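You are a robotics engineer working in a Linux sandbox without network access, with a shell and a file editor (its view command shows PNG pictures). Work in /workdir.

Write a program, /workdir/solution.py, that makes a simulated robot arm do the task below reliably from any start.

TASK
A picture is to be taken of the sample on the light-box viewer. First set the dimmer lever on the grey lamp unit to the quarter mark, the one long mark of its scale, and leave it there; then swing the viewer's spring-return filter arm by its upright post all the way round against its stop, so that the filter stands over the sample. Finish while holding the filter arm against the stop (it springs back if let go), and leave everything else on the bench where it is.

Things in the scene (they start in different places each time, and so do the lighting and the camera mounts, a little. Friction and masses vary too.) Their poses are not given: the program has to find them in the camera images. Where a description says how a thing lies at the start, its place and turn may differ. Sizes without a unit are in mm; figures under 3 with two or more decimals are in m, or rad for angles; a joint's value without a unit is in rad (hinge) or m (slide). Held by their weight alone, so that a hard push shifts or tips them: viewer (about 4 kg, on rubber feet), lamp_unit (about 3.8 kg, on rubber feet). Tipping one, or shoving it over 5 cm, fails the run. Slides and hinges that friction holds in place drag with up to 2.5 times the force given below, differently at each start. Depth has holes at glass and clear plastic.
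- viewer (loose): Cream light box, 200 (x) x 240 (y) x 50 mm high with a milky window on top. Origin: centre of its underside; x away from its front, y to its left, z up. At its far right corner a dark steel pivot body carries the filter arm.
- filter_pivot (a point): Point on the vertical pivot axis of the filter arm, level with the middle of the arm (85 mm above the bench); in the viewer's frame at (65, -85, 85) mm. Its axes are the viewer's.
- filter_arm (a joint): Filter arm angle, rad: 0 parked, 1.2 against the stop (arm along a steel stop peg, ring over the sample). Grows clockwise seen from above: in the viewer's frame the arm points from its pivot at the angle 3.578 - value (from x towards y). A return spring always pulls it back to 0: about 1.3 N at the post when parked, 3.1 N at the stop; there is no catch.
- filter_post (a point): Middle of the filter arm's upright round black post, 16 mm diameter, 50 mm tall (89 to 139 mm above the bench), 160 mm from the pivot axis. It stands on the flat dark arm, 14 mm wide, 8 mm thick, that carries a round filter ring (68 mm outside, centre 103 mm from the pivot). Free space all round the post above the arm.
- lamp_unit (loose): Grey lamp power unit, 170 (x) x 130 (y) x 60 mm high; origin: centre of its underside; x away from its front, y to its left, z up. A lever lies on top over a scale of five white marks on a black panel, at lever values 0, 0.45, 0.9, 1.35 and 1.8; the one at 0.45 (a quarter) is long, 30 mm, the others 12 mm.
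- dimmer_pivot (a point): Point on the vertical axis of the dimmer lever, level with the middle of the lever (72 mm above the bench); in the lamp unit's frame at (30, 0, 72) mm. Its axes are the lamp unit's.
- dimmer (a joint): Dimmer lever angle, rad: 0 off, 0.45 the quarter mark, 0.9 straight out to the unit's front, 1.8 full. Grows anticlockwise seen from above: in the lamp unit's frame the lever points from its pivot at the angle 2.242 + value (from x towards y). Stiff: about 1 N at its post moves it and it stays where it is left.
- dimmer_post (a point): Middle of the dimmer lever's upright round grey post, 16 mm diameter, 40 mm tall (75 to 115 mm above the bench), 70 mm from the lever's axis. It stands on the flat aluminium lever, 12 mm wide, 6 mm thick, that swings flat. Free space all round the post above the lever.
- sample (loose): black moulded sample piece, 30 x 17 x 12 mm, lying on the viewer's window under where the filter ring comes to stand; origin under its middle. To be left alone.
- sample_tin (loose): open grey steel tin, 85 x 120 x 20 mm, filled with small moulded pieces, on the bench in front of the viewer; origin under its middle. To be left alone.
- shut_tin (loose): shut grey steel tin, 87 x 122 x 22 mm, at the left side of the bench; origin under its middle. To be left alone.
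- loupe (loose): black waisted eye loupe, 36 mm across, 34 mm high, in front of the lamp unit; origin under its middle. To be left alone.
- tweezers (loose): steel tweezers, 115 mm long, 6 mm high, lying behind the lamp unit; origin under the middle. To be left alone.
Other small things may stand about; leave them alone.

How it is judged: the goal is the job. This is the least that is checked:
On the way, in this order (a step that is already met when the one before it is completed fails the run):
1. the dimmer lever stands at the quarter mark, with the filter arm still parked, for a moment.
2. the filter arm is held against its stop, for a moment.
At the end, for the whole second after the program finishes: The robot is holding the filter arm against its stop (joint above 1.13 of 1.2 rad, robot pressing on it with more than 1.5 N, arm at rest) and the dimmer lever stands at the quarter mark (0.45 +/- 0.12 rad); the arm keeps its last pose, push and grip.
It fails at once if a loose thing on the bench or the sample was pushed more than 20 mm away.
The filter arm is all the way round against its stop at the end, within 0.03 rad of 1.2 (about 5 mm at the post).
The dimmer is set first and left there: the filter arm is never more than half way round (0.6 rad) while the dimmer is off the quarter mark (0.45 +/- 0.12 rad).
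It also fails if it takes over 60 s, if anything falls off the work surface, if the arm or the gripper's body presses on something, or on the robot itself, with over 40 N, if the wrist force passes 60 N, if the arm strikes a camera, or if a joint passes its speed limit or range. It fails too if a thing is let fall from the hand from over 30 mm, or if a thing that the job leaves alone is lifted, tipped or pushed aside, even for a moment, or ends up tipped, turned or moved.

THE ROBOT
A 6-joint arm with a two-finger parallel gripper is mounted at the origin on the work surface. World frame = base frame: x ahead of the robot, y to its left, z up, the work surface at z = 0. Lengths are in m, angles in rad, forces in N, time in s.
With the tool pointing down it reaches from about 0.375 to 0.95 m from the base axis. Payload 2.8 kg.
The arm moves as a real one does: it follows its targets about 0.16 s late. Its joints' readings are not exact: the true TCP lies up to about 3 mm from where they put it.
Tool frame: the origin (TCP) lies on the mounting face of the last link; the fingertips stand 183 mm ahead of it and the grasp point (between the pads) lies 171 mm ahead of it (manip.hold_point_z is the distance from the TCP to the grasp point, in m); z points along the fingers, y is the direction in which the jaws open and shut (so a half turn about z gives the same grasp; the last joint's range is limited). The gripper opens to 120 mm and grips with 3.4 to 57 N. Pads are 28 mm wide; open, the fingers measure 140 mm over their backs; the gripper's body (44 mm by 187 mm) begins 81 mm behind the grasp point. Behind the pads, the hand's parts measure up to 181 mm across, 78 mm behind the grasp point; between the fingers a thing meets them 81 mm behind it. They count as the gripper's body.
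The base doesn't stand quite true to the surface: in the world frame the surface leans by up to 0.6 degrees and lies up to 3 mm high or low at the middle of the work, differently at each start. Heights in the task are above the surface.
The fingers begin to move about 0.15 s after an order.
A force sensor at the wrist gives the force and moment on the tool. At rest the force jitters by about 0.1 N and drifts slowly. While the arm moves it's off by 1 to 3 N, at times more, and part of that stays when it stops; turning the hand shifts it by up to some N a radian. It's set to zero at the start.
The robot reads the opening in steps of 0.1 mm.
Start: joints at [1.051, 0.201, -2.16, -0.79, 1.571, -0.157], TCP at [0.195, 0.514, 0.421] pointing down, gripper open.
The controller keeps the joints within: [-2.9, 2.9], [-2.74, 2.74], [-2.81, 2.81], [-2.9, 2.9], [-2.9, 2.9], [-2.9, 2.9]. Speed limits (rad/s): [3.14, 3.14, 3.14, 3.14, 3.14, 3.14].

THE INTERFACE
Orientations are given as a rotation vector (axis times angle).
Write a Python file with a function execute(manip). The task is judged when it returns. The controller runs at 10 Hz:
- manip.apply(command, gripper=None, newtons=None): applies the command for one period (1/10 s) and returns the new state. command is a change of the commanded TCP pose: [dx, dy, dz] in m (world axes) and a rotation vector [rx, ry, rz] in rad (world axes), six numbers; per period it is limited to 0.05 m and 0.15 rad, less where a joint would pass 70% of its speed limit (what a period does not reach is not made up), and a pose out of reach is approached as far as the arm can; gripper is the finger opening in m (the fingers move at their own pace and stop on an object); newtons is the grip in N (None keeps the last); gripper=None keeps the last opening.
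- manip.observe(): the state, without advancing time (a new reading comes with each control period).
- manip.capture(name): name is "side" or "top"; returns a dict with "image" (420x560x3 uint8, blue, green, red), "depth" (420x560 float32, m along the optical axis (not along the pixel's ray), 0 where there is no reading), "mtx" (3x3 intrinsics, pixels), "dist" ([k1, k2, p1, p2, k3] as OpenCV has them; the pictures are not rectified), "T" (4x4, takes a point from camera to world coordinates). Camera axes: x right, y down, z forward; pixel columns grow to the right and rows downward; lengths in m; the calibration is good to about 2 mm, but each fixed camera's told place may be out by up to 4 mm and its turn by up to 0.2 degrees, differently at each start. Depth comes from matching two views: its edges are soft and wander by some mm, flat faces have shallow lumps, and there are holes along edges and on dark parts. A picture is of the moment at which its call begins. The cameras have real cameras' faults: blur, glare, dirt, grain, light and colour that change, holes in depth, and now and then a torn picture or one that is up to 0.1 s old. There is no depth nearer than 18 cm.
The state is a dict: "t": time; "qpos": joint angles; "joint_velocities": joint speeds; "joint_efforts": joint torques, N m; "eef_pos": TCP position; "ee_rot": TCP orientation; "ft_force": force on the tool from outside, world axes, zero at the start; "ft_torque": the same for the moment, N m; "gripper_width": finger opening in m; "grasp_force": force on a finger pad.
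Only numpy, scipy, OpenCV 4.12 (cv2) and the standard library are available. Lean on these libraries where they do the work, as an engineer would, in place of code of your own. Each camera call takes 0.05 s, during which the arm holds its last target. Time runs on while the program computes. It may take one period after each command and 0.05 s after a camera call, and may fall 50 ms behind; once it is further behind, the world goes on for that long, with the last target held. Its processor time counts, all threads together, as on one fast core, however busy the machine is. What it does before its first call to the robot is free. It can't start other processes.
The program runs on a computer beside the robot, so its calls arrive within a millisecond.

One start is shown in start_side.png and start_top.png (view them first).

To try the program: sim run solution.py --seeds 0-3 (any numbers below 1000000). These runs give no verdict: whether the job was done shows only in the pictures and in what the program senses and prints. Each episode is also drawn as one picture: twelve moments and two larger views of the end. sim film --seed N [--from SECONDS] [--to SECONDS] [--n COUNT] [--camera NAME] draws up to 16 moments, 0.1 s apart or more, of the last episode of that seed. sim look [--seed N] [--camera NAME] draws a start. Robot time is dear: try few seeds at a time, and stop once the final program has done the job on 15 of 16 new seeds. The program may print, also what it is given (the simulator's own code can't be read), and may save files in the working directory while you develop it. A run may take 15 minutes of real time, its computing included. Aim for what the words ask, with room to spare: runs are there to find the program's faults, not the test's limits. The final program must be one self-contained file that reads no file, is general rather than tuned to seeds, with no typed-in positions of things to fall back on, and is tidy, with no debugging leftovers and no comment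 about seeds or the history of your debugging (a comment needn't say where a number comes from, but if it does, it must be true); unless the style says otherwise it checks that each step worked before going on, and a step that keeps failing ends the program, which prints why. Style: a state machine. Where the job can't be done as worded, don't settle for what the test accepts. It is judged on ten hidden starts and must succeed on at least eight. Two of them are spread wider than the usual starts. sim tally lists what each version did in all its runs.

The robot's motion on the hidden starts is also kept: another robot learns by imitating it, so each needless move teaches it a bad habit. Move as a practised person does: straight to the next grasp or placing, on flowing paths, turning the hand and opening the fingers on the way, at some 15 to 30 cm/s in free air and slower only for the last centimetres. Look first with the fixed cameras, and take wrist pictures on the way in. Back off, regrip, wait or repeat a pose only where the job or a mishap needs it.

View /workdir/start_side.png

View /workdir/start_top.png

```bash
cd /workdir; ls -la; sim --help; sim run --help; sim look --help; python3 -V; nproc
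```

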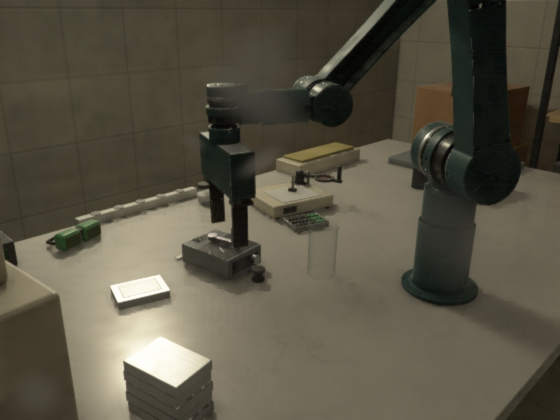

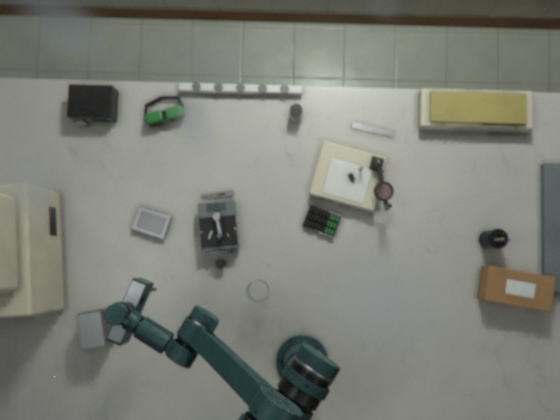

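```text
total 508
drwxr-xr-x  3 agent agent   4096 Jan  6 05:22 .
drwxr-xr-x 23 root  root    4096 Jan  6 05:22 ..
drwxr-xr-x  2 agent agent   4096 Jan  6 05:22 pics
-rw-r--r--  1 agent agent 249640 Jan  1  1970 start_side.png
-rw-r--r--  1 agent agent 257932 Jan  1  1970 start_top.png
usage: sim [-h] {run,look,film,tally} ...

positional arguments:
  {run,look,film,tally}

options:
  -h, --help            show this help message and exit
usage: sim run [-h] [--seeds SEEDS] [--film] program

positional arguments:
  program

options:
  -h, --help     show this help message and exit
  --seeds SEEDS
  --film
usage: sim look [-h] [--seed SEED] [--camera CAMERA]

options:
  -h, --help       show this help message and exit
  --seed SEED
  --camera CAMERA
Python 3.13.15
4
```

```bash
cd /workdir; mkdir -p data; cat > grab.py <<'E'
import numpy as np, pickle, time, os
def execute(manip):
    d={'s':manip.observe()}
    print(d['s'], manip.hold_point_z, [a for a in dir(manip) if not a.startswith('_')])
    d['top']=[manip.capture('top') for _ in range(4)]
    d['side']=[manip.capture('side') for _ in range(4)]
    n=len(os.listdir('data'))
    pickle.dump(d,open('data/g%d_%d.pkl'%(time.time_ns(),n),'wb'))
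    for k in('top','side'): print(d[k][0]['mtx'],d[k][0]['dist'],d[k][0]['T'])
E
time sim run grab.py --seeds 0; ls data pics
```

```text
seed 0: ran (1.7 s)
  peaks (forces smoothed over 0.04 s; joint_speed as a share of its limit): {'wrist_N': 0.05, 'joint_speed': 0.0}
  printed:
    {'t': 0.0, 'qpos': array([ 1.05059328,  0.20075246, -2.16059999, -0.78567418,  1.57082246,
           -0.15746357]), 'joint_velocities': array([-0.00043101, -0.00084967,  0.00075296, -0.00059557, -0.00186709,
            0.0001064 ]), 'joint_efforts': array([-8.91333240e-02, -4.07996985e+01,  2.35608912e+01, -3.87476356e+00,
           -8.21326941e-03,  1.06383394e-02]), 'eef_pos': array([0.19501431, 0.51392359, 0.42016389]), 'ee_rot': array([ 2.58397922,  1.78311888, -0.00692965]), 'ft_force': array([0., 0., 0.]), 'ft_torque': array([-3.73022421e-05, -5.24854464e-04,  3.17489924e-04]), 'grasp_force': 0.0, 'gripper_width': 0.12009399999999999} 0.1712 ['Unreachable', 'apply', 'capture', 'hold_point_z', 'observe']
    [[532.46666667   0.         284.98333333]
     [  0.         532.46666667 223.5       ]
     [  0.           0.           1.        ]] [-0.0007  0.      0.      0.      0.    ] [[ 0.01253015 -0.99708901  0.07520972  0.35140417]
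     [-0.99990718 -0.01209197  0.00627858  0.06366734]
     [-0.00535087 -0.07528141 -0.99714797  1.90660042]
     [ 0.          0.          0.          1.        ]]
    [[529.95833333   0.         280.165     ]
     [  0.         529.46833333 204.74      ]
     [  0.           0.           1.        ]] [0. 0. 0. 0. 0.] [[-0.70362489 -0.25555784  0.66302504 -0.53171167]
     [-0.71048632  0.26748547 -0.65089224  1.07922891]
     [-0.01100894 -0.9290542  -0.36977978  0.66298804]
     [ 0.          0.          0.          1.        ]]
1 run
data:
g1799213001819699847_0.pkl

pics:

real	0m4.646s
user	0m0.022s
sys	0m0.007s
```

```bash
cd /workdir; for s in 1 2 3 4 5 6 7 8 9 10 11; do sim run grab.py --seeds $s | head -1; done; ls data; cat > v.py <<'E'
import pickle,glob,cv2,numpy as np
fs=sorted(glob.glob('data/g*.pkl'))
D=[pickle.load(open(f,'rb')) for f in fs]
for k in ('top','side'):
    ims=[d[k][0]['image'] for d in D]
    cv2.imwrite(f'pics/all_{k}.png',np.vstack([np.hstack(ims[i:i+3]) for i in range(0,12,3)]))
E
python3 v.py; ls pics .
```

```text
seed 1: ran (1.7 s)
seed 2: ran (1.7 s)
seed 3: ran (1.7 s)
seed 4: ran (1.7 s)
seed 5: ran (1.7 s)
seed 6: ran (1.7 s)
seed 7: ran (1.7 s)
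seed 8: ran (1.7 s)
seed 9: ran (1.7 s)
seed 10: ran (1.7 s)
seed 11: ran (1.7 s)
g1799213001819699847_0.pkl
g1799213013921710675_1.pkl
g1799213018482204394_2.pkl
g1799213022959011627_3.pkl
g1799213027518796955_4.pkl
g1799213032313893409_5.pkl
g1799213036894327246_6.pkl
g1799213041676868111_7.pkl
g1799213047026047732_8.pkl
g1799213051634994728_9.pkl
g1799213056257709342_10.pkl
g1799213060580456154_11.pkl
.:
data
grab.py
pics
start_side.png
start_top.png
v.py

pics:
all_side.png
all_top.png
```

View /workdir/pics/all_top.png

View /workdir/pics/all_side.png

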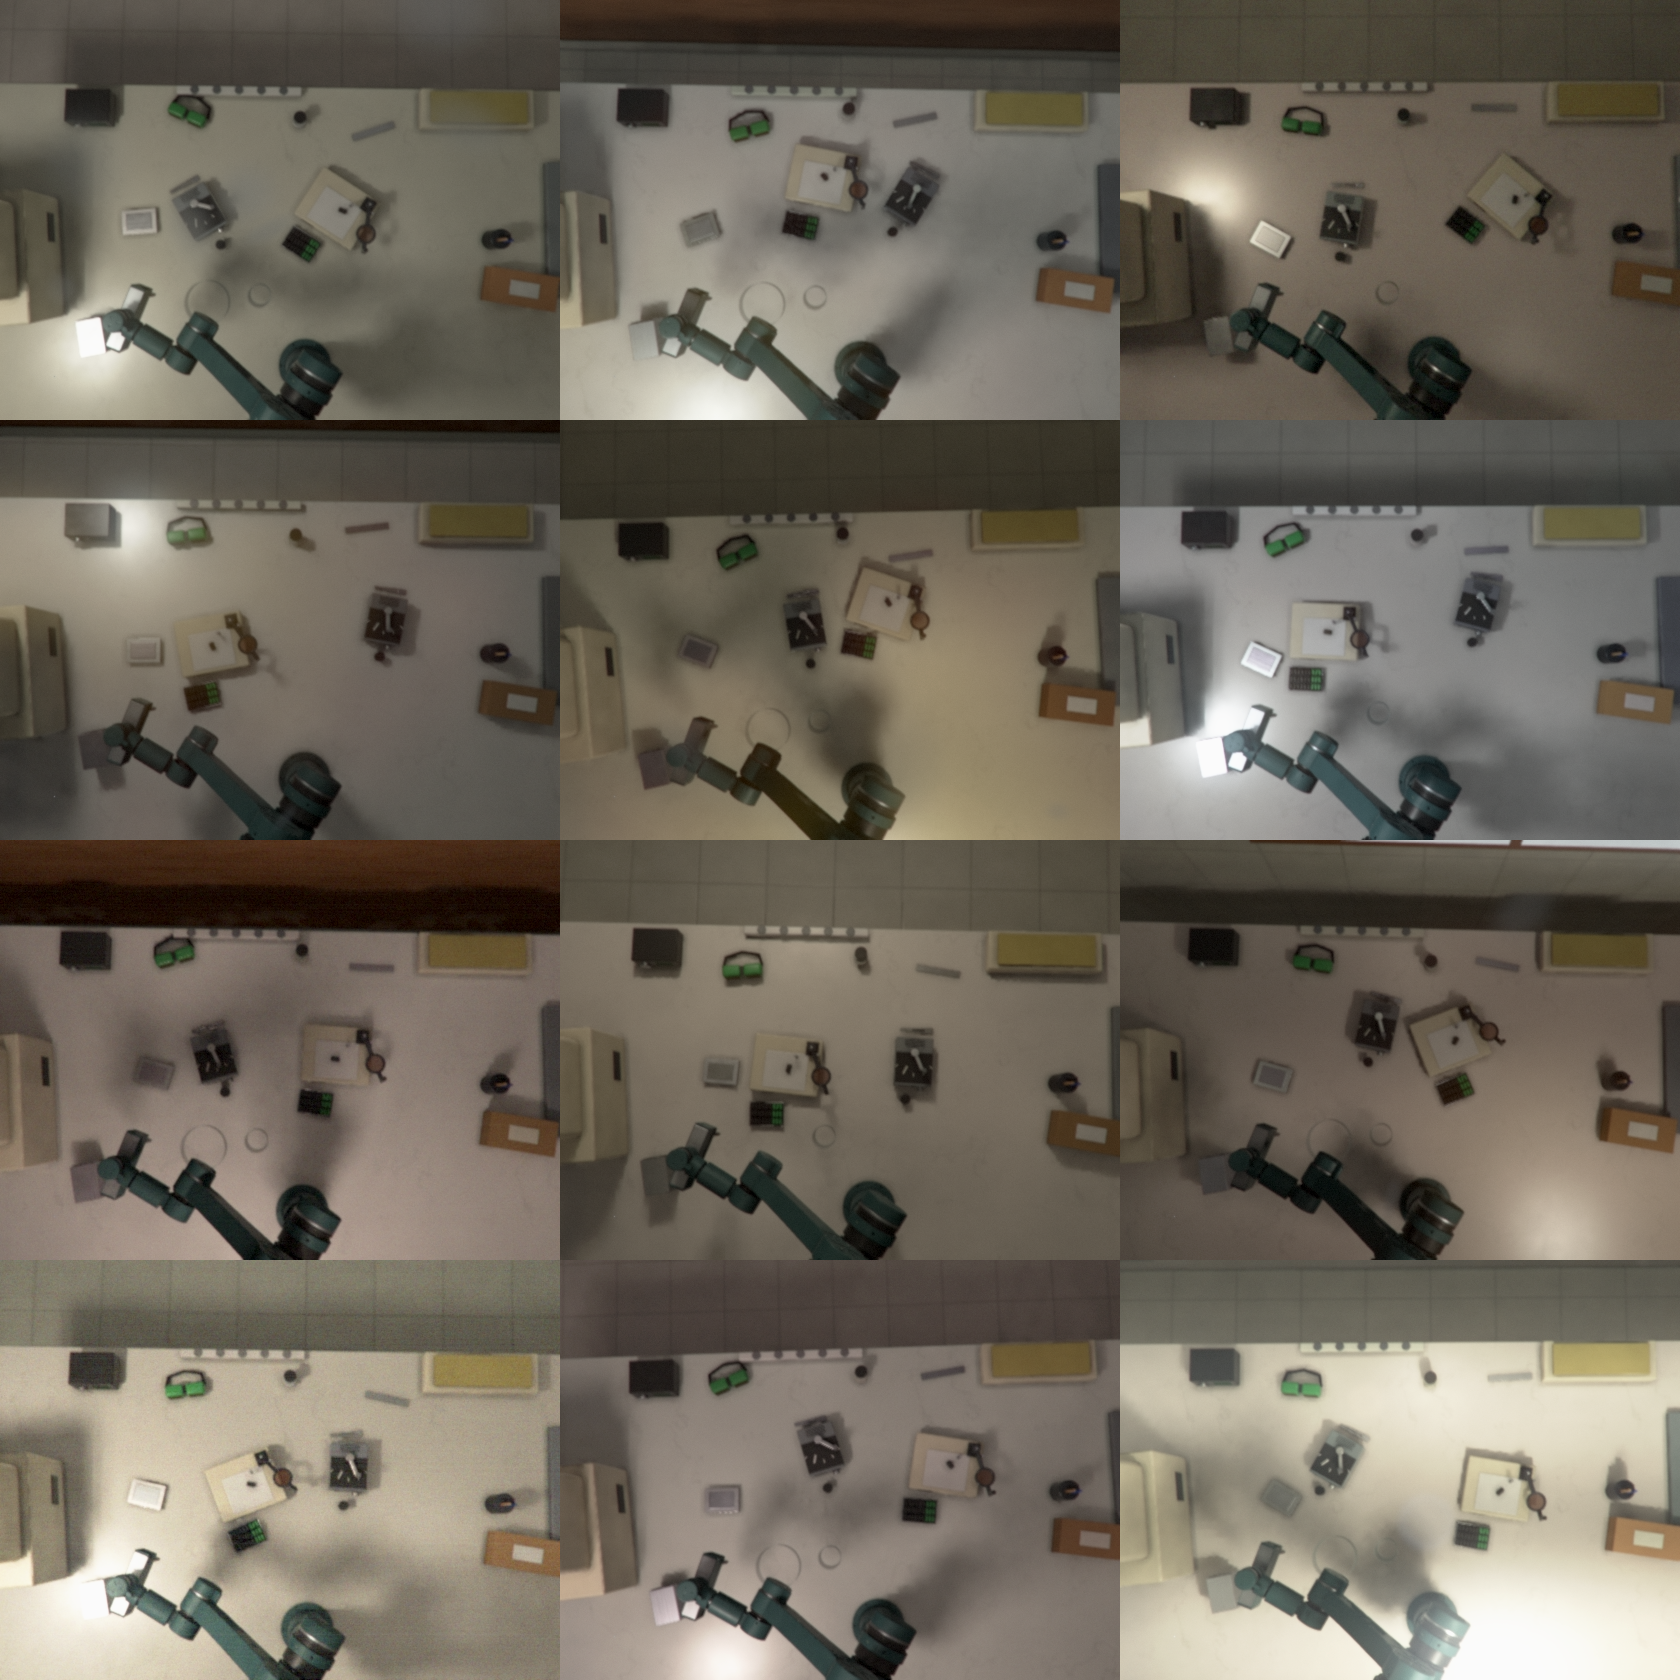

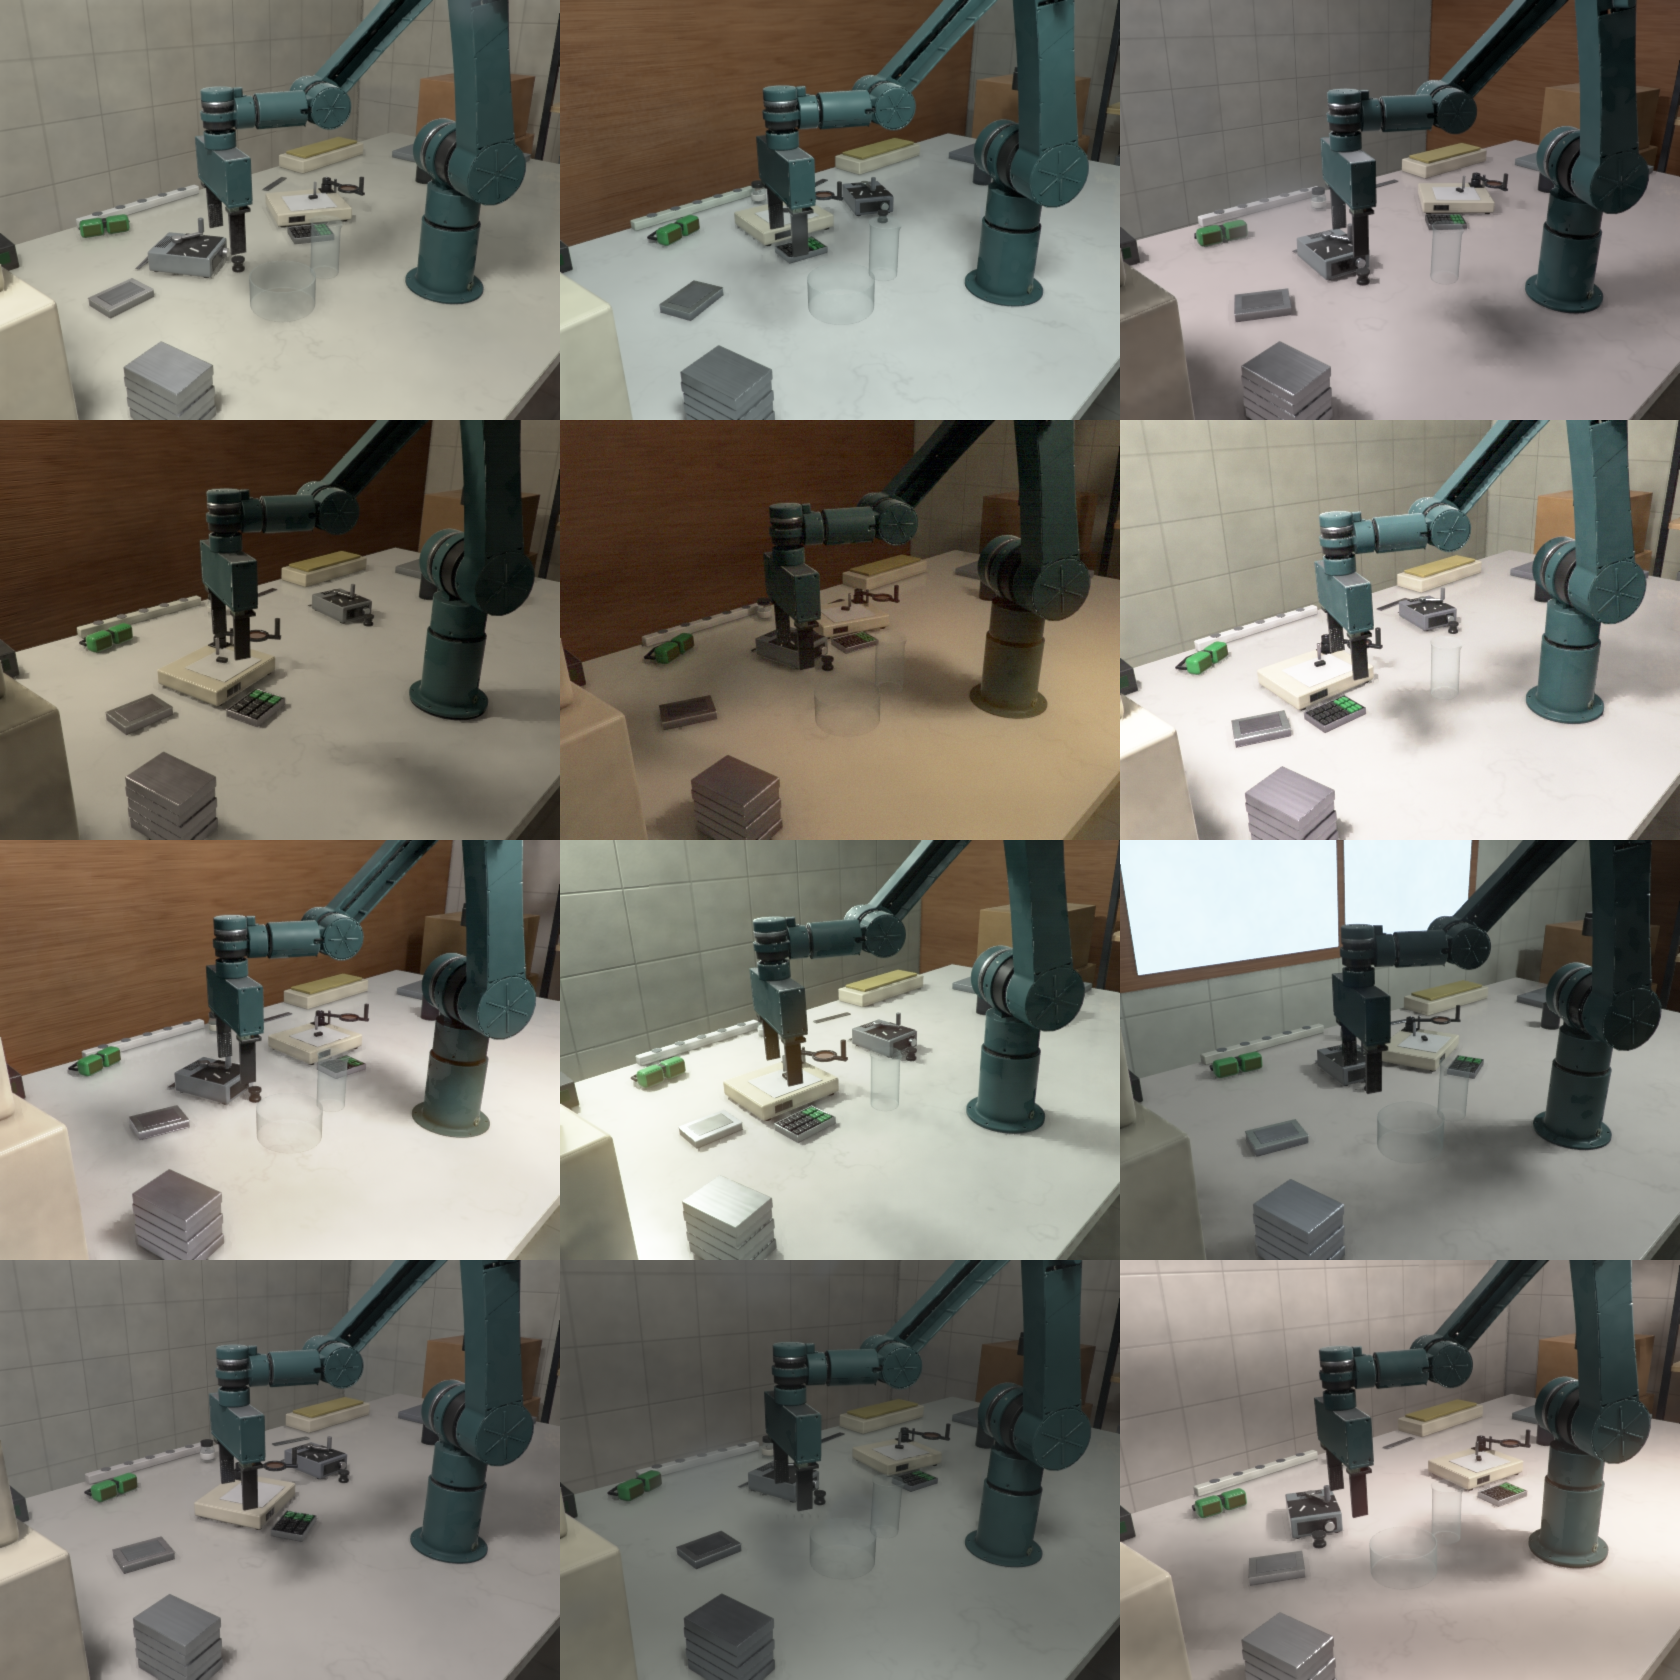

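```bash
cd /workdir; cat > common.py <<'E'
import pickle,glob,cv2,numpy as np
def load():
    return [pickle.load(open(f,'rb')) for f in sorted(glob.glob('data/g*.pkl'))]
def cloud(c,depth=None):
    d=c['depth'] if depth is None else depth
    v,u=np.mgrid[:420,:560]
    n=cv2.undistortPoints(np.stack([u,v],-1).reshape(-1,1,2).astype(np.float32),c['mtx'],np.array(c['dist'])).reshape(420,560,2)
    P=np.dstack([n*d[...,None],d])@c['T'][:3,:3].T+c['T'][:3,3]
    P[d<=0]=np.nan
    return P
E
cat > v.py <<'E'
from common import *
D=load()
rows=[]
for i in (0,1,3,4,8,11):
    d=D[i]
    c=d['top'][0]
    P=cloud(c)
    Pm=np.nanmean([cloud(c) for c in d['top']],0)
    def col(P):
        h=cv2.applyColorMap(np.clip((np.nan_to_num(P[...,2])+.02)/.16*255,0,255).astype(np.uint8),cv2.COLORMAP_TURBO);h[np.isnan(P[...,2])]=0;return h
    im=np.mean([c['image'] for c in d['top']],0).astype(np.uint8)
    rows.append(np.hstack([cv2.resize(x[125:275,150:450],None,fx=2,fy=2,interpolation=cv2.INTER_NEAREST) for x in (im,col(P),col(Pm))]))
cv2.imwrite('pics/a.png',np.vstack(rows))
E
python3 v.py 2>/dev/null
```

View /workdir/pics/a.png

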